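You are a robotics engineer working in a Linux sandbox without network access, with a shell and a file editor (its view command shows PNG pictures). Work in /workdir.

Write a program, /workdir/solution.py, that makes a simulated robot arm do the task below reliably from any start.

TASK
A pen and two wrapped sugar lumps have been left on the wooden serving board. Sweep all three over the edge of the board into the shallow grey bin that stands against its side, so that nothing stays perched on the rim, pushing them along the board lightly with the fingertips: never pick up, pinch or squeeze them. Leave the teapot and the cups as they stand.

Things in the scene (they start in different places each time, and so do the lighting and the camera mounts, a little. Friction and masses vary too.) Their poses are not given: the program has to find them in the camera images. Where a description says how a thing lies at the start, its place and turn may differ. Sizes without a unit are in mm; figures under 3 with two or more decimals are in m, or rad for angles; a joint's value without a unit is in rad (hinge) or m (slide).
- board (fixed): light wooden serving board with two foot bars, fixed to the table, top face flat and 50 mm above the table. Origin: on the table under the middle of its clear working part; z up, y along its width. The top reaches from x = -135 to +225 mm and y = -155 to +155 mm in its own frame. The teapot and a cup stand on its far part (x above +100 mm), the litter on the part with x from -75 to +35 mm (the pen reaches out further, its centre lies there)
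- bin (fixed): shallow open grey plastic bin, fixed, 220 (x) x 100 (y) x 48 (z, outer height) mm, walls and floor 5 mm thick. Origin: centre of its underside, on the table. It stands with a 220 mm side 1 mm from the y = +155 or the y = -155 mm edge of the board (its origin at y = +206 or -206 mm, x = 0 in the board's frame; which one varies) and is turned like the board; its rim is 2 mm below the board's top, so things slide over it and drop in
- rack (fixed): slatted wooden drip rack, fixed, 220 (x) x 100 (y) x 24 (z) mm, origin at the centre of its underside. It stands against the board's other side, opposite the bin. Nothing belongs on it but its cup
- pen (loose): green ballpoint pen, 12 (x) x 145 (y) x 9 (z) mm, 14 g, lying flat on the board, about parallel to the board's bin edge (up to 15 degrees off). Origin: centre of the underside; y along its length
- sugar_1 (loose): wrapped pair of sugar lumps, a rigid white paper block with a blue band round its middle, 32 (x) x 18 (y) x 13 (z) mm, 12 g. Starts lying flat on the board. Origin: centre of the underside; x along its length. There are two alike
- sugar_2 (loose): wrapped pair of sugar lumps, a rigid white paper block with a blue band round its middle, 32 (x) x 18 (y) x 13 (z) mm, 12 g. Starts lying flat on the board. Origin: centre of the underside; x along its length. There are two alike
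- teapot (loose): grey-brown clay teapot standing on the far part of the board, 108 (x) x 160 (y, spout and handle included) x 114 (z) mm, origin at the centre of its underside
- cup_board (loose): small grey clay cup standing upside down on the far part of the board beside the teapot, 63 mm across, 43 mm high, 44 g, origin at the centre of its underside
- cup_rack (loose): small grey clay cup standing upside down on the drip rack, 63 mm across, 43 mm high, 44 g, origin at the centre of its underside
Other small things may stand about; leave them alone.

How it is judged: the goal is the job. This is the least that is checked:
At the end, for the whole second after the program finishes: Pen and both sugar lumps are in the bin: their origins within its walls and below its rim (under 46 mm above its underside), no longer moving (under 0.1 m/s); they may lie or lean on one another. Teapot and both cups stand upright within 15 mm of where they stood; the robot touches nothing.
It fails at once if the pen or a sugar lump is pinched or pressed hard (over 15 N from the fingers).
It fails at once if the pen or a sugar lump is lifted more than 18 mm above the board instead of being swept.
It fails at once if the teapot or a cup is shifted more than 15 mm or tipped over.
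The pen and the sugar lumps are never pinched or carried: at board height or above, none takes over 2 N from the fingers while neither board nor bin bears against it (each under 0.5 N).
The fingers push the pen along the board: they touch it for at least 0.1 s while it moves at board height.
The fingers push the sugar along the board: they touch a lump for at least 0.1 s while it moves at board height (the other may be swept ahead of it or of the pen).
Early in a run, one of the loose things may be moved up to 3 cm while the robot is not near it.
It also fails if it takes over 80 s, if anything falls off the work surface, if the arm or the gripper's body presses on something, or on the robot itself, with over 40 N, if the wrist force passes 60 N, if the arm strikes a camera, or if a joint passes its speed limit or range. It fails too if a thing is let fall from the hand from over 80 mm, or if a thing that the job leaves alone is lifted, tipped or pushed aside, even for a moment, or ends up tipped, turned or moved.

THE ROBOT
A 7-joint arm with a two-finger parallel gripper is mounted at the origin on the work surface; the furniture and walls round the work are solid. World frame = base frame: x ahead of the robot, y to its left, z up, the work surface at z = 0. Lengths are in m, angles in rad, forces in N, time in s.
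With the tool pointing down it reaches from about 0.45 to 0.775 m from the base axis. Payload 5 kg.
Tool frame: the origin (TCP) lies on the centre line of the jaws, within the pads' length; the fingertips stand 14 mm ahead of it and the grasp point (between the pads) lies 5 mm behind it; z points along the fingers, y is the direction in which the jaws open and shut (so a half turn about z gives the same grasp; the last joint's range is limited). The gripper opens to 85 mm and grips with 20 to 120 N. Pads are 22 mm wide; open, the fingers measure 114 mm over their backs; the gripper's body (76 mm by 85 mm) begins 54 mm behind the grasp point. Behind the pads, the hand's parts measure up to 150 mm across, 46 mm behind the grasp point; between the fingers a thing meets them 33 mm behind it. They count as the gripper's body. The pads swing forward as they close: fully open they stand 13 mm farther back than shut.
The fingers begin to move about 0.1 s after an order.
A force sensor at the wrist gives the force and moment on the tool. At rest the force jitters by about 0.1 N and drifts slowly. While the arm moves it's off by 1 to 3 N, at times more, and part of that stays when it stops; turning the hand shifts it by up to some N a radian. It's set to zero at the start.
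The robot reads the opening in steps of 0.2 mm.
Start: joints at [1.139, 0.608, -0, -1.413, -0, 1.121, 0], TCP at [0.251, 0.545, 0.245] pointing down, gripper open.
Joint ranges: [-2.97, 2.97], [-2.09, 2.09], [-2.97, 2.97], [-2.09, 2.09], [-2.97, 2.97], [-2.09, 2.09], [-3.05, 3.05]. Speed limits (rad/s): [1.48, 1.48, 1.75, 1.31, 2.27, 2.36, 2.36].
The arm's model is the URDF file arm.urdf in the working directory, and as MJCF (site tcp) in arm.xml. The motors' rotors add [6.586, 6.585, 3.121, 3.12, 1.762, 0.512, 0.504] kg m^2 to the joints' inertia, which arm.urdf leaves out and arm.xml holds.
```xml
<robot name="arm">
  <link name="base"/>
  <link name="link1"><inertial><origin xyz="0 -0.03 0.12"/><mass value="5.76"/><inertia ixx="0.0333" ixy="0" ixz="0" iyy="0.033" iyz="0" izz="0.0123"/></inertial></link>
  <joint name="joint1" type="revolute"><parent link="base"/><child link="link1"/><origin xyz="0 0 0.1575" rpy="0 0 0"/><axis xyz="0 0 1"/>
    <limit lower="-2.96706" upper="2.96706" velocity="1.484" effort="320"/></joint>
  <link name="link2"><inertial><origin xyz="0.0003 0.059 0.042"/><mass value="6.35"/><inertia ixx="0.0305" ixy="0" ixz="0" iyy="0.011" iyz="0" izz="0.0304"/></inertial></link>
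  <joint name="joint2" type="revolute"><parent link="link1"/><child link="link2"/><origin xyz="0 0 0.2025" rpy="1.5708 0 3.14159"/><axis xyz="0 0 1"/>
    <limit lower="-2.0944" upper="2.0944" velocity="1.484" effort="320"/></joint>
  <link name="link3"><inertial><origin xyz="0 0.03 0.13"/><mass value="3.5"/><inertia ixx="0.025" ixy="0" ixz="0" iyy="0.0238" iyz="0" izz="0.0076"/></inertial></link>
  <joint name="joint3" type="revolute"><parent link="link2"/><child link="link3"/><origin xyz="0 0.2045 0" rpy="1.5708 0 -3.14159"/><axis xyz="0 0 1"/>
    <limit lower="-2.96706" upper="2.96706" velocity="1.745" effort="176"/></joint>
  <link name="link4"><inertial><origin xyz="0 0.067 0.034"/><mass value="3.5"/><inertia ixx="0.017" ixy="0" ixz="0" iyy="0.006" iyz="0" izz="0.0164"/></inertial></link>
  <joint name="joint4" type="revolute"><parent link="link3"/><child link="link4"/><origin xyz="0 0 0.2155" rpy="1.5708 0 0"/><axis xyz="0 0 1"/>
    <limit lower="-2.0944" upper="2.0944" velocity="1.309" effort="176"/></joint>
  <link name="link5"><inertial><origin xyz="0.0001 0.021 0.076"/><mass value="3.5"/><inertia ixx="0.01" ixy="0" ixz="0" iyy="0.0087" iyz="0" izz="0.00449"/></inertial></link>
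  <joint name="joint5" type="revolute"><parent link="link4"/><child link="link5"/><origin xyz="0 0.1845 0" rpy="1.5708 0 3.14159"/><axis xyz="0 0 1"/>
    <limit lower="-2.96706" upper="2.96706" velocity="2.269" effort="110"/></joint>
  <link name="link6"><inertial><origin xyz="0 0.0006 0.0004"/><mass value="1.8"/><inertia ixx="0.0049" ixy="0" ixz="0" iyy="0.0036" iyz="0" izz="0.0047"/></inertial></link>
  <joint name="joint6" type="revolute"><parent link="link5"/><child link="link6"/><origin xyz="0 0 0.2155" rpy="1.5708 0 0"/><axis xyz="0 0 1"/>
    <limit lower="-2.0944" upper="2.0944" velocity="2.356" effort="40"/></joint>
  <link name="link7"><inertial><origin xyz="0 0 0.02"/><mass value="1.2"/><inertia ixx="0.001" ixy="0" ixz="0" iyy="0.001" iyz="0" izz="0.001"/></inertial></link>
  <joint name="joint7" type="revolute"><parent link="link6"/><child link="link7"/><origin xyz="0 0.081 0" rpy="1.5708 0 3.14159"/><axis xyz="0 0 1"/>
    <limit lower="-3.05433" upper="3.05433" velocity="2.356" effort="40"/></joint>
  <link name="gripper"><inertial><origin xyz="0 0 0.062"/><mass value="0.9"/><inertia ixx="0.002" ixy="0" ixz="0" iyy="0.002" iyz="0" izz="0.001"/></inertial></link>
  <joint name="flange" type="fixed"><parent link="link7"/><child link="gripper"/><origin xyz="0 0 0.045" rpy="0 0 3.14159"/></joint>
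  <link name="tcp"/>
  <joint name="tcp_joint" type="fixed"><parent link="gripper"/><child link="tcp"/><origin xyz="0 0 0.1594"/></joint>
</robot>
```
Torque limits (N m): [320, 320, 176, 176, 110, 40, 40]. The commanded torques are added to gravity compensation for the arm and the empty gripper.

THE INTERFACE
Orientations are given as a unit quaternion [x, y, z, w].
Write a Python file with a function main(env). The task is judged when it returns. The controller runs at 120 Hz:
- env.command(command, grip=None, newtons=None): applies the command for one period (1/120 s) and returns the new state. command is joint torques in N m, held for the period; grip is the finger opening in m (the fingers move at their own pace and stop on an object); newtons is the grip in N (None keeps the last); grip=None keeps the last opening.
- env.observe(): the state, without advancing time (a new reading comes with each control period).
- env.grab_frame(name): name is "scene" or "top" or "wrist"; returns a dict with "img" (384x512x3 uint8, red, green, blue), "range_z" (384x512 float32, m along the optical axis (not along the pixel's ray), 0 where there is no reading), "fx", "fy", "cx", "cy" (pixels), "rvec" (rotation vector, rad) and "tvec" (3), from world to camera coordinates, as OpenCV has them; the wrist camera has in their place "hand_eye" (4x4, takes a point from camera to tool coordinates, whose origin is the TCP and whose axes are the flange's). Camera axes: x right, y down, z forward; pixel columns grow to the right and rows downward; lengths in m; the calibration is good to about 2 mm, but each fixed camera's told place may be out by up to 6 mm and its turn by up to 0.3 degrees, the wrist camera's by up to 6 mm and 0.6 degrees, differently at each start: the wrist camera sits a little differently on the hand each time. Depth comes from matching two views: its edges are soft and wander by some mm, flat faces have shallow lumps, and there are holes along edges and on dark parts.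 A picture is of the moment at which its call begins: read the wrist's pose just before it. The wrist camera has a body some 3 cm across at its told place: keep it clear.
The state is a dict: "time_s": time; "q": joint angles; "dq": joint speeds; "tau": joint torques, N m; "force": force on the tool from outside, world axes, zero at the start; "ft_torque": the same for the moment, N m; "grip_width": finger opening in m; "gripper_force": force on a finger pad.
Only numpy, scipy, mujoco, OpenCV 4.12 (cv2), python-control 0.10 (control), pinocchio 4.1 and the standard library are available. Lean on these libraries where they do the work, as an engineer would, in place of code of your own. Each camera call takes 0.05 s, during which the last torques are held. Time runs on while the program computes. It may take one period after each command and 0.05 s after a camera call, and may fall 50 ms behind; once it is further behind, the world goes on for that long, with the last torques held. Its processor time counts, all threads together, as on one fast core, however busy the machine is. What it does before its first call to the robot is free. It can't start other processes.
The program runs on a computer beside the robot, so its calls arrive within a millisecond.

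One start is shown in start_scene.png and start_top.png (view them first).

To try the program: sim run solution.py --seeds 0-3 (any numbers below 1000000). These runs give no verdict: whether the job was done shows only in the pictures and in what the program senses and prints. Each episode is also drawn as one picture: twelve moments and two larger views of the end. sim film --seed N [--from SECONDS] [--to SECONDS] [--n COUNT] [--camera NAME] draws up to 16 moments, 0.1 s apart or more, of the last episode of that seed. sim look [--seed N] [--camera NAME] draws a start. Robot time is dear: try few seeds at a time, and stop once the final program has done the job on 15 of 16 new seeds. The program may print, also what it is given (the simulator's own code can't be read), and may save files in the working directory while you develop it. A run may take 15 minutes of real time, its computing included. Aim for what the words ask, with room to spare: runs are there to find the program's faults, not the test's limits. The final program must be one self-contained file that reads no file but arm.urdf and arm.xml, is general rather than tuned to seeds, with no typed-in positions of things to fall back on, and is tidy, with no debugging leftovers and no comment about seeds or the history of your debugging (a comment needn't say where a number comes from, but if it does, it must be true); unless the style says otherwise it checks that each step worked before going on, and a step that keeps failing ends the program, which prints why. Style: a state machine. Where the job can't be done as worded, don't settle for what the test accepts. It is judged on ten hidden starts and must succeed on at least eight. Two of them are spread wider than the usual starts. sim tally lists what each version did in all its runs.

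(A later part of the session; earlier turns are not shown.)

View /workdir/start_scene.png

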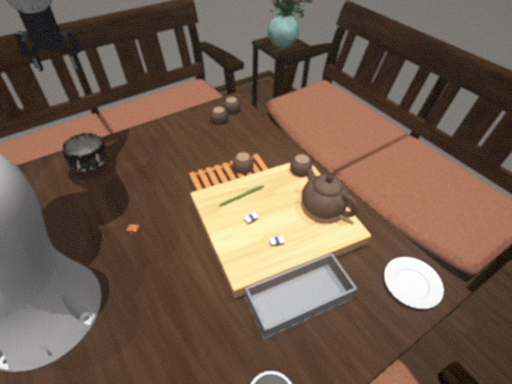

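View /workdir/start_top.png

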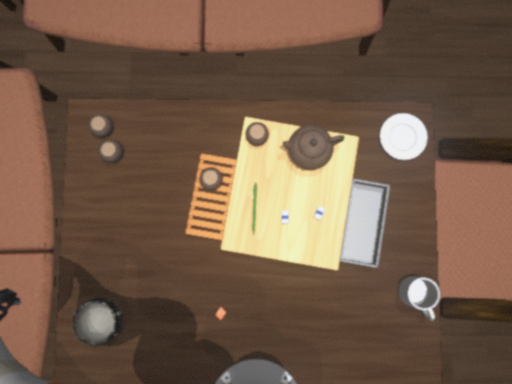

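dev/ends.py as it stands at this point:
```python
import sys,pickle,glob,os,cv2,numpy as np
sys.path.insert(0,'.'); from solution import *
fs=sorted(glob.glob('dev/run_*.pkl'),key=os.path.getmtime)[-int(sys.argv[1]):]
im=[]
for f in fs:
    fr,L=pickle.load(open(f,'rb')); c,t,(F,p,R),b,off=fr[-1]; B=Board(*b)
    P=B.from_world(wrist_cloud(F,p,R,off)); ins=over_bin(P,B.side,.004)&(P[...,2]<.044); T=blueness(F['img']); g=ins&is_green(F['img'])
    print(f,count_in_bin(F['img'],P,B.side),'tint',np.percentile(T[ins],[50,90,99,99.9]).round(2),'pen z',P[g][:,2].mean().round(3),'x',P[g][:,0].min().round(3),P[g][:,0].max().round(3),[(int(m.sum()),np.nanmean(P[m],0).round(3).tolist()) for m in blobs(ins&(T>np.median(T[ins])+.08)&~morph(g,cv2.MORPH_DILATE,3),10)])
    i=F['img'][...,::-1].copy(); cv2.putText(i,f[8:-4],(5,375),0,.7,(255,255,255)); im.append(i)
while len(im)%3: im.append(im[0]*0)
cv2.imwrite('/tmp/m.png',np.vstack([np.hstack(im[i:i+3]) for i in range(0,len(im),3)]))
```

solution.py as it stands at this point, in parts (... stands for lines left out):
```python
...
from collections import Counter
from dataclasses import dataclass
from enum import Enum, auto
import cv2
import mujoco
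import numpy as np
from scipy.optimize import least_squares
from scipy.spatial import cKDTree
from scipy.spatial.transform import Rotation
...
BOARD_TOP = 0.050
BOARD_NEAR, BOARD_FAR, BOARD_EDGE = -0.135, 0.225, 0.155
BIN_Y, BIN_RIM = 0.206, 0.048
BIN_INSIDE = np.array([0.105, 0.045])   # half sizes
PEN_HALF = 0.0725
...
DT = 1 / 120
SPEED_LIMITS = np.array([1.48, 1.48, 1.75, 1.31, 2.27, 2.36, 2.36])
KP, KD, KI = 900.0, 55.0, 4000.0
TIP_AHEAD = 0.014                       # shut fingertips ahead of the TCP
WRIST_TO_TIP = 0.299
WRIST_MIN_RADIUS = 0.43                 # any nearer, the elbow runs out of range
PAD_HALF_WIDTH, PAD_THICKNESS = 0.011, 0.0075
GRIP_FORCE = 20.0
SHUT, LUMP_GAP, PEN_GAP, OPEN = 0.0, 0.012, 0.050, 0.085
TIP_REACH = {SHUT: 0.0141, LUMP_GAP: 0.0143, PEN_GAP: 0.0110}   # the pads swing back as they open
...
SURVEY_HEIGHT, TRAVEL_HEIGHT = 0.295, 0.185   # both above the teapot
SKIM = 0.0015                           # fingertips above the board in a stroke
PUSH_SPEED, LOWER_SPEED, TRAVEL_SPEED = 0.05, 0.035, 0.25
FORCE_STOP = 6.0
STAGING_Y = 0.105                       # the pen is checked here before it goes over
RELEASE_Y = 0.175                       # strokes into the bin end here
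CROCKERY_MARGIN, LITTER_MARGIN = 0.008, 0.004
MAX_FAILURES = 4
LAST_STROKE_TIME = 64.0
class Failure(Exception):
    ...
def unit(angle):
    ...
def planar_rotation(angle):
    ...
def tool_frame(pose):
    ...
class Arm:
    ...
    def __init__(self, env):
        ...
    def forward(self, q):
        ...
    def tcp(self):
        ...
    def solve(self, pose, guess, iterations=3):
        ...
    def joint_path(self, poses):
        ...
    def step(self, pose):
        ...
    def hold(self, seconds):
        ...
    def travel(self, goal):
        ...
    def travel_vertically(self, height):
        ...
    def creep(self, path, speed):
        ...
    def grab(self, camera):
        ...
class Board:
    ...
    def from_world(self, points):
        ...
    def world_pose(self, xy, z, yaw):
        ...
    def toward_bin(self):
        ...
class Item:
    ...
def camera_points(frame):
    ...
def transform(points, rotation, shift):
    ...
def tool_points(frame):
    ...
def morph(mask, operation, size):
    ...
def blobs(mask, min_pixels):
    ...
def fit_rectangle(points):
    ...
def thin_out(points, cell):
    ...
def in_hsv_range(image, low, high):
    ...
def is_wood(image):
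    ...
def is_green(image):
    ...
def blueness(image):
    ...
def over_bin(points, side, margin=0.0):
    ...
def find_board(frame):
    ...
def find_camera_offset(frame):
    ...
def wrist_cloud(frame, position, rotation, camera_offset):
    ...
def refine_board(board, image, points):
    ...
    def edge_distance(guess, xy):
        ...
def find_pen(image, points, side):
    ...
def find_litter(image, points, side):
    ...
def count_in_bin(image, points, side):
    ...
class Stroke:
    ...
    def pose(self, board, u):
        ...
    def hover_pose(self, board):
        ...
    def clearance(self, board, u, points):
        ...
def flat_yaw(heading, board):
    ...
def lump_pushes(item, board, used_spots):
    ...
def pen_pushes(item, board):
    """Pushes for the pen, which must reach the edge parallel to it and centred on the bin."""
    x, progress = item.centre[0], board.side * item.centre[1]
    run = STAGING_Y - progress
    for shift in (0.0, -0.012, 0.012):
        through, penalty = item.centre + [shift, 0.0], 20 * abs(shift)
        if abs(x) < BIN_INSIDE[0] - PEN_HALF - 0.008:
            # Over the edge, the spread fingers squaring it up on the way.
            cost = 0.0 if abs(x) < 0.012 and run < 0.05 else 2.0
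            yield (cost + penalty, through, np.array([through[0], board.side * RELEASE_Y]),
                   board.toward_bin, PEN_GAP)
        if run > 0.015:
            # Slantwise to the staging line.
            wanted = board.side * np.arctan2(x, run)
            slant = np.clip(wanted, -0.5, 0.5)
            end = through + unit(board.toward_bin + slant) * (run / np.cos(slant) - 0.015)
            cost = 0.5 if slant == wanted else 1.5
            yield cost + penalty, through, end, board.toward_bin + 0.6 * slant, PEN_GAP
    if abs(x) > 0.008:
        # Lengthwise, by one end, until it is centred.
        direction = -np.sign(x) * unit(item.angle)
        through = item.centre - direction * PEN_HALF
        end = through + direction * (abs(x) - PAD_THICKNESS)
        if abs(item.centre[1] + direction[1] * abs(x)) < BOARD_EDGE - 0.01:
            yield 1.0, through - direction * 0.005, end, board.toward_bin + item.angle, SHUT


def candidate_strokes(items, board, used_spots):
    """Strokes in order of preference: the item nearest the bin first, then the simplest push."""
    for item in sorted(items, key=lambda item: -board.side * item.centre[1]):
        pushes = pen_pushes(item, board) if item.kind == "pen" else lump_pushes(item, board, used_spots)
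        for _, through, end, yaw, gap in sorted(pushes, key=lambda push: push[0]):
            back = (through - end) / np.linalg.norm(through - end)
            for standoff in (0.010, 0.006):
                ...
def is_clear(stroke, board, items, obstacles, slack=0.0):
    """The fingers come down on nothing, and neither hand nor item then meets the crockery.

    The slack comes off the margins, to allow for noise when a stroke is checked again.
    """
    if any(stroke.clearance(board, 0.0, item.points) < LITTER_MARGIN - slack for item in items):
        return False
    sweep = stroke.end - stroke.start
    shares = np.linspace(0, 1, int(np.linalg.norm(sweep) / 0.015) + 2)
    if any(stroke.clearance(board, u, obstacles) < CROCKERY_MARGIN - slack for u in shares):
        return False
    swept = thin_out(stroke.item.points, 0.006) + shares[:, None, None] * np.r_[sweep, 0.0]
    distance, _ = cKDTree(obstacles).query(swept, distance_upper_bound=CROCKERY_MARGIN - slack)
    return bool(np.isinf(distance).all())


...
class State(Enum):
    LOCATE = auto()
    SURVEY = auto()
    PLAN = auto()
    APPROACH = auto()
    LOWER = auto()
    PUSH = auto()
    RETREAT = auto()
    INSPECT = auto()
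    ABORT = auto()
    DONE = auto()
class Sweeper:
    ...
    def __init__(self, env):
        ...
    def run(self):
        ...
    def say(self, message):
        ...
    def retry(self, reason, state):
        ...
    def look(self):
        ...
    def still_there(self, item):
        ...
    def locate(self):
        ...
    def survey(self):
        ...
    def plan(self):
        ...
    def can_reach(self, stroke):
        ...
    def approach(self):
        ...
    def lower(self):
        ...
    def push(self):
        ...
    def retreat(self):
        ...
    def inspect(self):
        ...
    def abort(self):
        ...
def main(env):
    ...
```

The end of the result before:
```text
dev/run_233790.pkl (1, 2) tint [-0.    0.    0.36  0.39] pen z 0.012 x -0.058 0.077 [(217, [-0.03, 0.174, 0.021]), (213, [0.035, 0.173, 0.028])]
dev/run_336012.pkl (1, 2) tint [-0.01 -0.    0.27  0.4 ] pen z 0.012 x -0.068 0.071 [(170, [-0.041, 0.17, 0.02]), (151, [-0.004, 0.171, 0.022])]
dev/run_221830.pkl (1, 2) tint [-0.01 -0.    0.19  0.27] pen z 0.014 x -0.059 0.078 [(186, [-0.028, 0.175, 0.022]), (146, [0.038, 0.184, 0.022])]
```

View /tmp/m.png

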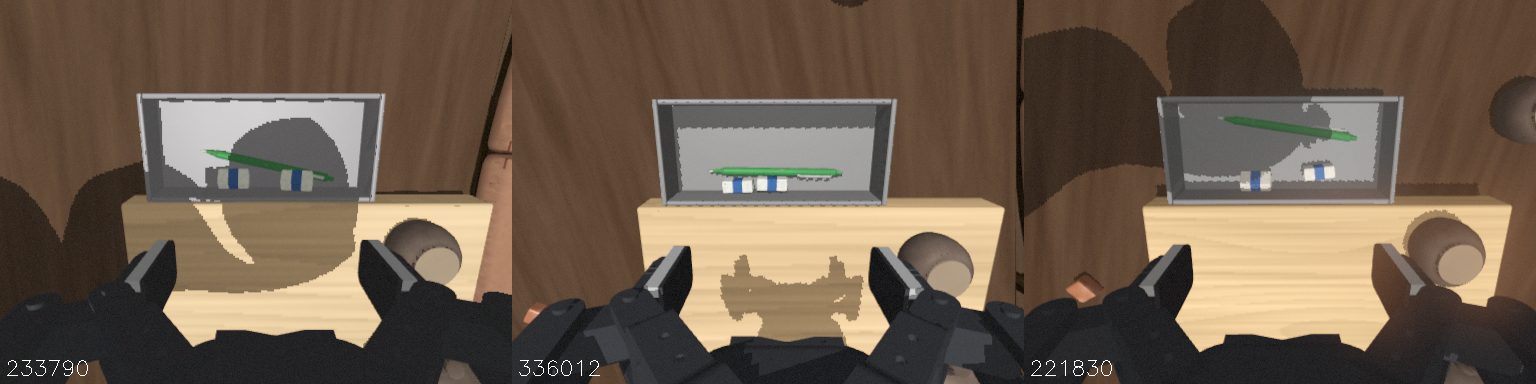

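```bash
cd /workdir; cat > dev/force.py <<'EOF'
_pp,_lp=pen_pushes,lump_pushes
def pen_pushes(i,b):
    for p in _pp(i,b): yield ((-1,)+p[1:] if p[4]==SHUT else p)
def lump_pushes(i,b,u):
    for p in _lp(i,b,u):
        if p[4]==SHUT: yield p
EOF
cat solution.py dev/tail.py dev/force.py > dev/forced.py; sim run dev/forced.py --seeds 11-12; python3 dev/ends.py 2
cat > dev/offline.py <<'EOF'
import sys,pickle,time,numpy as np
sys.path.insert(0,'.'); from solution import *
class E:
    def observe(s): return dict(q=np.array([1.139,.608,0,-1.413,0,1.121,0]))
def box(c,a,l,w,h):
    g=np.array([[x,y] for x in np.arange(-l/2,l/2+1e-4,.002) for y in np.arange(-w/2,w/2+1e-4,.002)])@planar_rotation(a).T+c
    return np.c_[g,np.full(len(g),.05+h)]
for f,org in(('dev/run_221830.pkl',None),('dev/run_233790.pkl',None),('dev/run_336012.pkl',(.47,-.1)),('dev/run_221830.pkl',(.66,-.15))):
    fr,L=pickle.load(open(f,'rb')); c,t,(F,p,R),b,off=fr[2]; B=Board(*fr[3][3])
    _,obs=find_litter(F['img'],B.from_world(wrist_cloud(F,p,R,off)),B.side)
    if org: B.origin=np.array(org)
    A=Arm(E()); g=B.world_pose([-.02,.03],SURVEY_HEIGHT,B.toward_bin); A.q_ref=A.joint_path(np.linspace(A.pose,g,13))[-1]; A.pose=g
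    S=Sweeper.__new__(Sweeper); S.arm=A; S.board=B
    print(f,B.origin,'teapot near',obs[(obs[:,2]>.1),0].min(),len(obs))
    for kind in('sugar','pen'):
      for x in(-.105,-.075,-.04,0,.035,.065):
        row=[]
        for y in(-.13,-.09,0,.09,.13):
            c=np.array([x,y]); it=Item(kind,c,box(c,.25,.152,.008,.007) if kind=='pen' else box(c,.5,.032,.018,.013),.25)
            t=time.time(); r='NONE'
            for n,s in enumerate(candidate_strokes([it],B,[])):
                if is_clear(s,B,[it],obs) and S.can_reach(s): r='g%2d yaw%4d end%4d,%4d'%(s.gap*1e3,np.degrees(s.yaw),*(s.end*1e3)); break
            row.append('%-25s'%r)
        print('%5s %6.3f'%(kind,x),'|'.join(row))
EOF
python3 dev/offline.py
```

View /tmp/m.png

```text
seed 11: ran (52.29 s)
  peaks (forces smoothed over 0.04 s; joint_speed as a share of its limit): {'wrist_N': 4.17, 'joint_speed': 0.6}
  printed:
        survey [0.51   0.0976] -0.234 -1 [('sugar', [-19.0, -82.0], 0), ('sugar', [-4.0, 94.0], 0), ('pen', [-18.0, 0.0], -10)]
    [  7.6 s] pushing the sugar at [-0.019 -0.082], fingers to [-0.019 -0.175]
        creep err mm [0.03 0.03 0.02] dF 1.24 pad 0.05 gap 0.0 r 0.484 clear 0.068
        survey [0.5098 0.098 ] -0.235 -1 [('sugar', [-4.0, 95.0], 0), ('pen', [-17.0, 0.0], -11)]
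    [ 17.2 s] pushing the pen at [-0.017  0.   ], fingers to [-0.079  0.012]
        creep err mm [0.02 0.02 0.02] dF 1.03 pad 0.1 gap 0.0 r 0.427 clear 0.124
        survey [0.5096 0.0974] -0.232 -1 [('sugar', [-3.0, 95.0], 0), ('pen', [1.0, -3.0], -10)]
    [ 23.1 s] pushing the pen at [ 0.001 -0.003], fingers to [ 0.   -0.09]
        creep err mm [0.02 0.03 0.02] dF 1.33 pad 0.07 gap 0.05 r 0.533 clear 0.037
        survey [0.51   0.0976] -0.233 -1 [('sugar', [-4.0, 94.0], 0), ('pen', [2.0, -107.0], -2)]
    [ 30.6 s] pushing the pen at [ 0.002 -0.107], fingers to [ 0.002 -0.175]
        creep err mm [0.03 0.04 0.02] dF 1.24 pad 0.07 gap 0.05 r 0.493 clear 0.042
        survey [0.5102 0.0976] -0.235 -1 [('sugar', [-4.0, 95.0], 0)]
    [ 39.1 s] pushing the sugar at [-0.004  0.095], fingers to [ 0.043 -0.175]
        creep err mm [0.03 0.03 0.02] dF 1.42 pad 0.05 gap 0.0 r 0.576 clear 0.041
        survey [0.5099 0.0974] -0.233 -1 []
    [ 51.0 s] done: the pen and both sugar lumps are in the bin
    dev/run_131781.pkl max gap 0.058 offset [-0.00470492  0.00184282  0.        ] top board (array([0.50218971, 0.09823302]), np.float64(-0.22771598585220687), -1)
seed 12: ran (52.14 s)
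  peaks (forces smoothed over 0.04 s; joint_speed as a share of its limit): {'wrist_N': 4.16, 'joint_speed': 0.6}
  printed:
        survey [ 0.5038 -0.0157] -0.16 -1 [('sugar', [-40.0, -87.0], 0), ('sugar', [-23.0, 92.0], 0), ('pen', [-15.0, -8.0], -3)]
    [  7.9 s] pushing the sugar at [-0.04  -0.087], fingers to [-0.04  -0.175]
        creep err mm [0.02 0.03 0.02] dF 1.49 pad 0.04 gap 0.0 r 0.46 clear 0.082
        survey [ 0.5042 -0.0157] -0.158 -1 [('sugar', [-23.0, 91.0], 0), ('pen', [-15.0, -8.0], -3)]
    [ 17.7 s] pushing the pen at [-0.015 -0.008], fingers to [-0.08  -0.005]
        creep err mm [0.03 0.02 0.01] dF 1.08 pad 0.08 gap 0.0 r 0.39 clear 0.117
        survey [ 0.5043 -0.0155] -0.159 -1 [('sugar', [-23.0, 92.0], 0), ('pen', [2.0, -9.0], -2)]
    [ 23.7 s] pushing the pen at [ 0.002 -0.009], fingers to [ 0.   -0.09]
        creep err mm [0.03 0.03 0.02] dF 1.32 pad 0.03 gap 0.05 r 0.51 clear 0.032
        survey [ 0.5043 -0.0154] -0.158 -1 [('sugar', [-23.0, 91.0], 0), ('pen', [-0.0, -107.0], -2)]
    [ 31.0 s] pushing the pen at [-0.    -0.107], fingers to [-0.    -0.175]
        creep err mm [0.03 0.03 0.02] dF 1.7 pad 0.05 gap 0.05 r 0.5 clear 0.042
        survey [ 0.5047 -0.0154] -0.16 -1 [('sugar', [-24.0, 91.0], 0)]
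    [ 39.2 s] pushing the sugar at [-0.024  0.091], fingers to [-0.001 -0.175]
        creep err mm [0.02 0.04 0.02] dF 1.28 pad 0.05 gap 0.0 r 0.51 clear 0.048
        survey [ 0.5044 -0.0152] -0.159 -1 []
    [ 50.8 s] done: the pen and both sugar lumps are in the bin
    dev/run_27925.pkl max gap 0.058 offset [1.86552780e-03 2.72160819e-06 0.00000000e+00] top board (array([ 0.50444881, -0.00967945]), np.float64(-0.16441171463464066), -1)
seed 11 drawn, picture: /workdir/pics/film_6_11.png
seed 12 drawn, picture: /workdir/pics/film_6_12.png
2 run
dev/run_27925.pkl (1, 2) tint [0.02 0.03 0.3  0.41] pen z 0.012 x -0.073 0.068 [(186, [0.004, -0.197, 0.017]), (183, [-0.047, -0.189, 0.017])]
dev/run_131781.pkl (1, 2) tint [0.01 0.02 0.31 0.39] pen z 0.012 x -0.068 0.073 [(189, [0.042, -0.195, 0.016]), (176, [-0.019, -0.186, 0.016])]
dev/run_221830.pkl [0.47945877 0.1084227 ] teapot near 0.10712464812761228 2130
sugar -0.105 g12 yaw  80 end -51, 175 |g12 yaw  75 end -33, 175 |g12 yaw  70 end -41, 175 |g12 yaw  55 end -45, 175 |g12 yaw  40 end -51, 175 
sugar -0.075 g12 yaw  85 end -48, 175 |g12 yaw  85 end -51, 175 |g12 yaw  80 end -44, 175 |g12 yaw  75 end -52, 175 |g12 yaw  80 end -67, 175 
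sugar -0.040 g12 yaw  90 end -39, 175 |g12 yaw  90 end -39, 175 |g12 yaw  90 end -39, 175 |g12 yaw  90 end -39, 175 |g12 yaw  90 end -40, 175 
sugar  0.000 g 0 yaw  90 end -40,-130 |g12 yaw  90 end   0, 175 |g12 yaw  90 end   0, 175 |g12 yaw  90 end   0, 175 |g12 yaw  90 end   0, 175 
sugar  0.035 g 0 yaw  90 end  -4,-130 |g12 yaw  90 end  35, 175 |g12 yaw  90 end  35, 175 |g12 yaw  90 end  35, 175 |g12 yaw  90 end  35, 175 
sugar  0.065 g12 yaw 105 end -16, 175 |g 0 yaw   4 end  41, 175 |g 0 yaw   4 end  49, 175 |g12 yaw 100 end  50, 175 |g12 yaw  90 end  65, 175 
  pen -0.105 g50 yaw  75 end  -6,  91 |g50 yaw  73 end  -7,  91 |g 0 yaw 104 end -80,   6 |g 0 yaw 104 end -80,  96 |NONE                     
  pen -0.075 g50 yaw  79 end  -4,  90 |g50 yaw  77 end  -5,  90 |g 0 yaw 104 end -79,  -1 |g 0 yaw 104 end -79,  88 |NONE                     
  pen -0.040 g50 yaw  84 end -14,  90 |g50 yaw  83 end  -3,  90 |g50 yaw  77 end  -5,  90 |g 0 yaw 104 end -78,  80 |g 0 yaw 104 end -78, 120 
  pen  0.000 NONE                     |g50 yaw  90 end   0,  90 |g50 yaw  90 end   0,  90 |g50 yaw  90 end   0, 175 |g50 yaw  90 end   0, 175 
  pen  0.035 NONE                     |g50 yaw  96 end   2,  90 |g50 yaw 101 end  -7,  90 |NONE                     |NONE                     
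  pen  0.065 NONE                     |NONE                     |NONE                     |NONE                     |NONE                     
dev/run_233790.pkl [0.59531062 0.02170059] teapot near 0.1061925481393335 2221
sugar -0.105 g12 yaw  80 end -51, 175 |g12 yaw  75 end -33, 175 |g12 yaw  70 end -41, 175 |g12 yaw  55 end -45, 175 |g12 yaw  40 end -51, 175 
sugar -0.075 g12 yaw  85 end -48, 175 |g12 yaw  85 end -51, 175 |g12 yaw  80 end -44, 175 |g12 yaw  75 end -52, 175 |g12 yaw  80 end -67, 175 
sugar -0.040 g12 yaw  90 end -39, 175 |g12 yaw  90 end -39, 175 |g12 yaw  90 end -39, 175 |g12 yaw  90 end -39, 175 |g12 yaw  90 end -40, 175 
sugar  0.000 g 0 yaw  90 end -40,-130 |g12 yaw  90 end   0, 175 |g12 yaw  90 end   0, 175 |g12 yaw  90 end   0, 175 |g12 yaw  90 end   0, 175 
sugar  0.035 g 0 yaw  90 end  -4,-130 |g12 yaw  90 end  35, 175 |g12 yaw  90 end  35, 175 |g12 yaw  90 end  35, 175 |g12 yaw  90 end  35, 175 
sugar  0.065 g12 yaw 110 end -46, 175 |g 0 yaw   4 end  41, 175 |g 0 yaw   4 end  49, 175 |g12 yaw 100 end  50, 175 |g12 yaw  90 end  65, 175 
  pen -0.105 g50 yaw  75 end  -6,  91 |g50 yaw  73 end  -7,  91 |g 0 yaw 104 end -80,   6 |g 0 yaw 104 end -80,  96 |NONE                     
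  pen -0.075 g50 yaw  79 end  -4,  90 |g50 yaw  77 end  -5,  90 |g 0 yaw 104 end -79,  -1 |g 0 yaw 104 end -79,  88 |NONE                     
  pen -0.040 g50 yaw  84 end -14,  90 |g50 yaw  83 end  -3,  90 |g50 yaw  77 end  -5,  90 |g 0 yaw 104 end -78,  80 |g 0 yaw 104 end -78, 120 
  pen  0.000 NONE                     |g50 yaw  90 end   0,  90 |g50 yaw  90 end   0,  90 |g50 yaw  90 end   0, 175 |g50 yaw  90 end   0, 175 
  pen  0.035 NONE                     |g50 yaw  96 end   2,  90 |NONE                     |NONE                     |NONE                     
  pen  0.065 NONE                     |NONE                     |NONE                     |NONE                     |NONE                     
dev/run_336012.pkl [ 0.47 -0.1 ] teapot near 0.10186257755977193 2155
sugar -0.105 g12 yaw  80 end -51, 175 |g12 yaw  75 end -33, 175 |g12 yaw  70 end -41, 175 |g12 yaw  55 end -45, 175 |g12 yaw  40 end -51, 175 
sugar -0.075 g12 yaw  85 end -48, 175 |g12 yaw  85 end -51, 175 |g12 yaw  80 end -44, 175 |g12 yaw  75 end -52, 175 |g12 yaw  80 end -67, 175 
sugar -0.040 g12 yaw  90 end -39, 175 |g12 yaw  90 end -39, 175 |g12 yaw  90 end -39, 175 |g12 yaw  90 end -39, 175 |g12 yaw  90 end -40, 175 
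sugar  0.000 g 0 yaw  90 end -40,-130 |g12 yaw  90 end   0, 175 |g12 yaw  90 end   0, 175 |g12 yaw  90 end   0, 175 |g12 yaw  90 end   0, 175 
sugar  0.035 g 0 yaw  90 end  -4,-130 |g12 yaw  90 end  35, 175 |g12 yaw  90 end  35, 175 |g12 yaw  90 end  35, 175 |g12 yaw  90 end  35, 175 
sugar  0.065 g12 yaw 110 end -46, 175 |g 0 yaw   4 end  41, 175 |g 0 yaw   0 end  65, 175 |g12 yaw 100 end  50, 175 |g12 yaw  90 end  65, 175 
  pen -0.105 g50 yaw  75 end  -6,  91 |g50 yaw  73 end  -7,  91 |g 0 yaw 104 end -80,   6 |g 0 yaw 104 end -80,  96 |NONE                     
  pen -0.075 g50 yaw  79 end  -4,  90 |g50 yaw  77 end  -5,  90 |g 0 yaw 104 end -79,  -1 |g 0 yaw 104 end -79,  88 |NONE                     
  pen -0.040 g50 yaw  84 end  -2,  90 |g50 yaw  83 end  -3,  90 |g50 yaw  77 end  -5,  90 |g 0 yaw 104 end -78,  80 |g 0 yaw 104 end -78, 120 
  pen  0.000 NONE                     |g50 yaw  90 end   0,  90 |g50 yaw  90 end   0,  90 |g50 yaw  90 end   0, 175 |g50 yaw  90 end   0, 175 
  pen  0.035 NONE                     |NONE                     |NONE                     |NONE                     |g 0 yaw 104 end  78, 141 
  pen  0.065 NONE                     |NONE                     |NONE                     |NONE                     |NONE                     
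dev/run_221830.pkl [ 0.66 -0.15] teapot near 0.10712464812761228 2130
sugar -0.105 g12 yaw  80 end -51, 175 |g12 yaw  75 end -33, 175 |g12 yaw  70 end -41, 175 |g12 yaw  55 end -45, 175 |g12 yaw  40 end -51, 175 
sugar -0.075 g12 yaw  85 end -48, 175 |g12 yaw  85 end -51, 175 |g12 yaw  80 end -44, 175 |g12 yaw  75 end -52, 175 |g12 yaw  80 end -67, 175 
sugar -0.040 g12 yaw  90 end -39, 175 |g12 yaw  90 end -39, 175 |g12 yaw  90 end -39, 175 |g12 yaw  90 end -39, 175 |g12 yaw  90 end -40, 175 
sugar  0.000 g 0 yaw  90 end -40,-130 |g12 yaw  90 end   0, 175 |g12 yaw  90 end   0, 175 |g12 yaw  90 end   0, 175 |g12 yaw  90 end   0, 175 
sugar  0.035 g 0 yaw  90 end  -4,-130 |g12 yaw  90 end  35, 175 |g12 yaw  90 end  35, 175 |g12 yaw  90 end  35, 175 |g12 yaw  90 end  35, 175 
sugar  0.065 NONE                     |g 0 yaw   4 end  41, 175 |g 0 yaw   4 end  49, 175 |g12 yaw 100 end  50, 175 |g12 yaw  90 end  65, 175 
  pen -0.105 g50 yaw  75 end  -6,  91 |g50 yaw  73 end  -7,  91 |g 0 yaw 104 end -80,   6 |g 0 yaw 104 end -80,  96 |NONE                     
  pen -0.075 g50 yaw  79 end  -4,  90 |g50 yaw  77 end  -5,  90 |g 0 yaw 104 end -79,  -1 |g 0 yaw 104 end -79,  88 |NONE                     
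  pen -0.040 g50 yaw  84 end -14,  90 |g50 yaw  83 end  -3,  90 |g50 yaw  77 end  -5,  90 |g 0 yaw 104 end -78,  80 |g 0 yaw 104 end -78, 120 
  pen  0.000 NONE                     |g50 yaw  90 end   0,  90 |g50 yaw  90 end   0,  90 |g50 yaw  90 end   0, 175 |g50 yaw  90 end   0, 175 
  pen  0.035 NONE                     |g50 yaw  96 end   2,  90 |g50 yaw 101 end  -7,  90 |NONE                     |NONE                     
  pen  0.065 NONE                     |NONE                     |NONE                     |NONE                     |NONE
```

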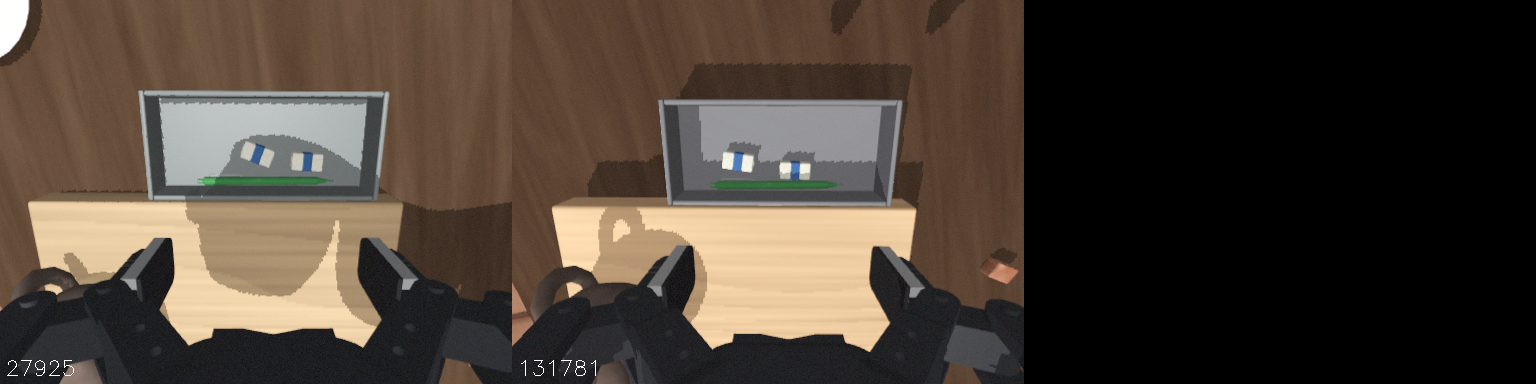

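```bash
cd /workdir; python3 - <<'EOF'
s=open('solution.py').read()
s=s.replace('''            yield 1.0, through - direction * 0.005, end, board.toward_bin + item.angle, SHUT
''','''            yield 1.0, through - direction * 0.005, end, board.toward_bin + item.angle, SHUT
    # Failing those, a short push toward the middle of the board, to gain room.
    inward = -np.copysign(1.0, item.centre[1])
    slant = inward * np.clip(np.arctan2(x, 0.05), -0.5, 0.5)
    for gap, shift in ((PEN_GAP, 0.0), (PEN_GAP, -0.012), (PEN_GAP, 0.012), (LUMP_GAP, 0.0)):
        through = item.centre + shift * unit(item.angle)
        end = through + 0.035 * unit(inward * np.pi / 2 + slant)
        for turn in (0.6 * slant, item.angle):
            yield 3.0, through, end, board.toward_bin + turn, gap
''')
s=s.replace('''    distance, _ = cKDTree(obstacles).query(swept, distance_upper_bound=CROCKERY_MARGIN - slack)
    return bool(np.isinf(distance).all())
''','''    distance, _ = cKDTree(obstacles).query(swept, distance_upper_bound=CROCKERY_MARGIN)
    # An item that lies within the margin already may be pushed, as long as it gets no closer.
    return distance.min() >= min(CROCKERY_MARGIN, distance[0].min()) - slack
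''')
open('solution.py','w').write(s)
EOF
python3 dev/offline.py | grep -v sugar
cat > dev/dist.py <<'EOF'
import sys,pickle,glob,os,cv2,numpy as np
sys.path.insert(0,'.'); from solution import *
for f in sorted(glob.glob('dev/run_*.pkl'),key=os.path.getmtime):
    fr,L=pickle.load(open(f,'rb')); F=fr[1][2][0]; B=Board(*fr[2][3])
    R=cv2.Rodrigues(F['rvec'])[0].T; P=B.from_world(transform(camera_points(F),R,-R@F['tvec'])); on=(abs(P[...,1])<.14)&(abs(P[...,0])<.13)
    a=[(np.nanmean(P[m],0)[:2]*1e3).round().tolist() for m in blobs(on&(blueness(F['img'])>.05),4)+blobs(on&is_green(F['img']),20)]
    F,p,R=fr[2][2]; B=Board(*fr[3][3]); it,_=find_litter(F['img'],B.from_world(wrist_cloud(F,p,R,fr[2][4])),B.side)
    print(round(fr[2][1],1),a,[(i.centre*1e3).round().tolist() for i in it],'max step in F',np.linalg.norm(np.diff(L[:,4:7],axis=0),axis=1).max().round(2))
EOF
python3 dev/dist.py
```

```text
dev/run_221830.pkl [0.47945877 0.1084227 ] teapot near 0.10712464812761228 2130
  pen -0.105 g50 yaw  75 end  -6,  91 |g50 yaw  73 end  -7,  91 |g 0 yaw 104 end -80,   6 |g 0 yaw 104 end -80,  96 |g50 yaw 107 end -88,  99 
  pen -0.075 g50 yaw  79 end  -4,  90 |g50 yaw  77 end  -5,  90 |g 0 yaw 104 end -79,  -1 |g 0 yaw 104 end -79,  88 |g50 yaw 107 end -58,  99 
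  pen -0.040 g50 yaw  84 end -14,  90 |g50 yaw  83 end  -3,  90 |g50 yaw  77 end  -5,  90 |g 0 yaw 104 end -78,  80 |g 0 yaw 104 end -78, 120 
  pen  0.000 g50 yaw 104 end   0, -95 |g50 yaw  90 end   0,  90 |g50 yaw  90 end   0,  90 |g50 yaw  90 end   0, 175 |g50 yaw  90 end   0, 175 
  pen  0.035 g12 yaw 107 end  18, -99 |g50 yaw  96 end   2,  90 |g50 yaw 101 end  -7,  90 |g50 yaw 104 end  18,  59 |g50 yaw  72 end  18,  99 
  pen  0.065 g50 yaw 107 end  48, -99 |NONE                     |NONE                     |NONE                     |NONE                     
dev/run_233790.pkl [0.59531062 0.02170059] teapot near 0.1061925481393335 2221
  pen -0.105 g50 yaw  75 end  -6,  91 |g50 yaw  73 end  -7,  91 |g 0 yaw 104 end -80,   6 |g 0 yaw 104 end -80,  96 |g50 yaw 107 end -88,  99 
  pen -0.075 g50 yaw  79 end  -4,  90 |g50 yaw  77 end  -5,  90 |g 0 yaw 104 end -79,  -1 |g 0 yaw 104 end -79,  88 |g50 yaw 107 end -58,  99 
  pen -0.040 g50 yaw  84 end -14,  90 |g50 yaw  83 end  -3,  90 |g50 yaw  77 end  -5,  90 |g 0 yaw 104 end -78,  80 |g 0 yaw 104 end -78, 120 
  pen  0.000 g50 yaw 104 end   0, -95 |g50 yaw  90 end   0,  90 |g50 yaw  90 end   0,  90 |g50 yaw  90 end   0, 175 |g50 yaw  90 end   0, 175 
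  pen  0.035 NONE                     |g50 yaw  96 end   2,  90 |g50 yaw 104 end  18, -30 |g50 yaw 104 end  18,  59 |g50 yaw  72 end  18,  99 
  pen  0.065 g50 yaw 107 end  59, -96 |NONE                     |NONE                     |NONE                     |NONE                     
dev/run_336012.pkl [ 0.47 -0.1 ] teapot near 0.10186257755977193 2155
  pen -0.105 g50 yaw  75 end  -6,  91 |g50 yaw  73 end  -7,  91 |g 0 yaw 104 end -80,   6 |g 0 yaw 104 end -80,  96 |g50 yaw 107 end -88,  99 
  pen -0.075 g50 yaw  79 end  -4,  90 |g50 yaw  77 end  -5,  90 |g 0 yaw 104 end -79,  -1 |g 0 yaw 104 end -79,  88 |g50 yaw 107 end -58,  99 
  pen -0.040 g50 yaw  84 end  -2,  90 |g50 yaw  83 end  -3,  90 |g50 yaw  77 end  -5,  90 |g 0 yaw 104 end -78,  80 |g 0 yaw 104 end -78, 120 
  pen  0.000 g50 yaw 104 end   0, -95 |g50 yaw  90 end   0,  90 |g50 yaw  90 end   0,  90 |g50 yaw  90 end   0, 175 |g50 yaw  90 end   0, 175 
  pen  0.035 NONE                     |g50 yaw 107 end  18, -59 |g50 yaw 104 end   6, -33 |g50 yaw  72 end  18,  59 |g 0 yaw 104 end  78, 141 
  pen  0.065 NONE                     |NONE                     |NONE                     |NONE                     |NONE                     
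dev/run_221830.pkl [ 0.66 -0.15] teapot near 0.10712464812761228 2130
  pen -0.105 g50 yaw  75 end  -6,  91 |g50 yaw  73 end  -7,  91 |g 0 yaw 104 end -80,   6 |g 0 yaw 104 end -80,  96 |g50 yaw 107 end -88,  99 
  pen -0.075 g50 yaw  79 end  -4,  90 |g50 yaw  77 end  -5,  90 |g 0 yaw 104 end -79,  -1 |g 0 yaw 104 end -79,  88 |g50 yaw 107 end -58,  99 
  pen -0.040 g50 yaw  84 end -14,  90 |g50 yaw  83 end  -3,  90 |g50 yaw  77 end  -5,  90 |g 0 yaw 104 end -78,  80 |g 0 yaw 104 end -78, 120 
  pen  0.000 g50 yaw 104 end   0, -95 |g50 yaw  90 end   0,  90 |g50 yaw  90 end   0,  90 |g50 yaw  90 end   0, 175 |g50 yaw  90 end   0, 175 
  pen  0.035 g12 yaw 107 end  18, -99 |g50 yaw  96 end   2,  90 |g50 yaw 101 end  -7,  90 |g50 yaw 104 end  18,  59 |g50 yaw  72 end  18,  99 
  pen  0.065 NONE                     |NONE                     |NONE                     |NONE                     |NONE                     
2.9 [[-19.0, 1.0], [-31.0, -96.0], [12.0, 88.0]] [[-21.0, -2.0], [-35.0, -98.0], [9.0, 86.0]] max step in F 2.38
2.9 [[-13.0, 96.0], [-42.0, -2.0], [-35.0, -94.0]] [[-14.0, 97.0], [-42.0, -2.0], [-36.0, -93.0]] max step in F 2.0
2.6 [[-25.0, 83.0], [-34.0, -87.0], [-13.0, -6.0]] [[-25.0, 83.0], [-35.0, -87.0], [-16.0, -4.0]] max step in F 2.0
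3.8 [[-24.0, 87.0], [-40.0, -89.0], [-12.0, -10.0]] [[-40.0, -87.0], [-23.0, 92.0], [-15.0, -8.0]] max step in F 2.16
3.4 [[-2.0, 90.0], [-18.0, -85.0], [-15.0, -2.0]] [[-19.0, -82.0], [-4.0, 94.0], [-18.0, 0.0]] max step in F 2.42
```

```bash
cd /workdir; cat > dev/force.py <<'EOF'
_pp,_lp=pen_pushes,lump_pushes
N=Counter()
def pen_pushes(i,b):
    for p in _pp(i,b):
        if N['pen'] or p[0]==3.0: yield p
def lump_pushes(i,b,u):
    for p in _lp(i,b,u):
        if N['sugar'] or p[0]==4.0: yield p
def hook(S):
    pu,pl=S.push,S.plan
    def push(): N[S.stroke.item.kind]+=1; return pu()
    def plan():
        if not N['stale']:
            N['stale']=1
            for i in S.items: i.centre=i.centre+[0,.02]; i.points=i.points+[0,.02,0]
        return pl()
    S.push,S.plan=push,plan
EOF
cat solution.py dev/tail.py dev/force.py > dev/forced.py; sim run dev/forced.py --seeds 9; python3 dev/ends.py 1
```

View /tmp/m.png

```text
seed 9: ran (12.52 s)
  peaks (forces smoothed over 0.04 s; joint_speed as a share of its limit): {'wrist_N': 3.68, 'joint_speed': 0.56}
  printed:
        survey [0.5255 0.0171] 0.147 -1 [('sugar', [-48.0, -7.0], 0), ('sugar', [-4.0, 87.0], 0), ('pen', [-4.0, -94.0], 13)]
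    [  4.5 s] the pen is not where it was; trying again
        survey [0.5253 0.0175] 0.143 -1 [('sugar', [-48.0, -7.0], 0), ('sugar', [-4.0, 88.0], 0), ('pen', [-4.0, -94.0], 14)]
    [  6.4 s] the pen is not where it was; trying again
        survey [0.5252 0.0177] 0.142 -1 [('sugar', [-48.0, -7.0], 0), ('sugar', [-4.0, 87.0], 0), ('pen', [-4.0, -95.0], 14)]
    [  8.3 s] the pen is not where it was; trying again
        survey [0.5253 0.0173] 0.145 -1 [('sugar', [-48.0, -7.0], 0), ('sugar', [-4.0, 88.0], 0), ('pen', [-5.0, -94.0], 13)]
    [ 10.2 s] giving up in APPROACH: the pen is not where it was (4 times)
    dev/run_273469.pkl max gap 0.058 offset [0.00019255 0.0026043  0.        ] top board (array([0.53240477, 0.02184421]), np.float64(0.13824132994513705), -1)
seed 9 drawn, picture: /workdir/pics/film_7_9.png
1 run
/workdir/dev/ends.py:8: RuntimeWarning: Mean of empty slice.
  print(f,count_in_bin(F['img'],P,B.side),'tint',np.percentile(T[ins],[50,90,99,99.9]).round(2),'pen z',P[g][:,2].mean().round(3),'x',P[g][:,0].min().round(3),P[g][:,0].max().round(3),[(int(m.sum()),np.nanmean(P[m],0).round(3).tolist()) for m in blobs(ins&(T>np.median(T[ins])+.08)&~morph(g,cv2.MORPH_DILATE,3),10)])
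numpy/_core/_methods.py:144: RuntimeWarning: invalid value encountered in scalar divide
  ret = ret.dtype.type(ret / rcount)
Traceback (most recent call last):
  File "/workdir/dev/ends.py", line 8, in <module>
    print(f,count_in_bin(F['img'],P,B.side),'tint',np.percentile(T[ins],[50,90,99,99.9]).round(2),'pen z',P[g][:,2].mean().round(3),'x',P[g][:,0].min().round(3),P[g][:,0].max().round(3),[(int(m.sum()),np.nanmean(P[m],0).round(3).tolist()) for m in blobs(ins&(T>np.median(T[ins])+.08)&~morph(g,cv2.MORPH_DILATE,3),10)])
                                                                                                                                        ~~~~~~~~~~~~~^^
ValueError: zero-size array to reduction operation minimum which has no identity
```

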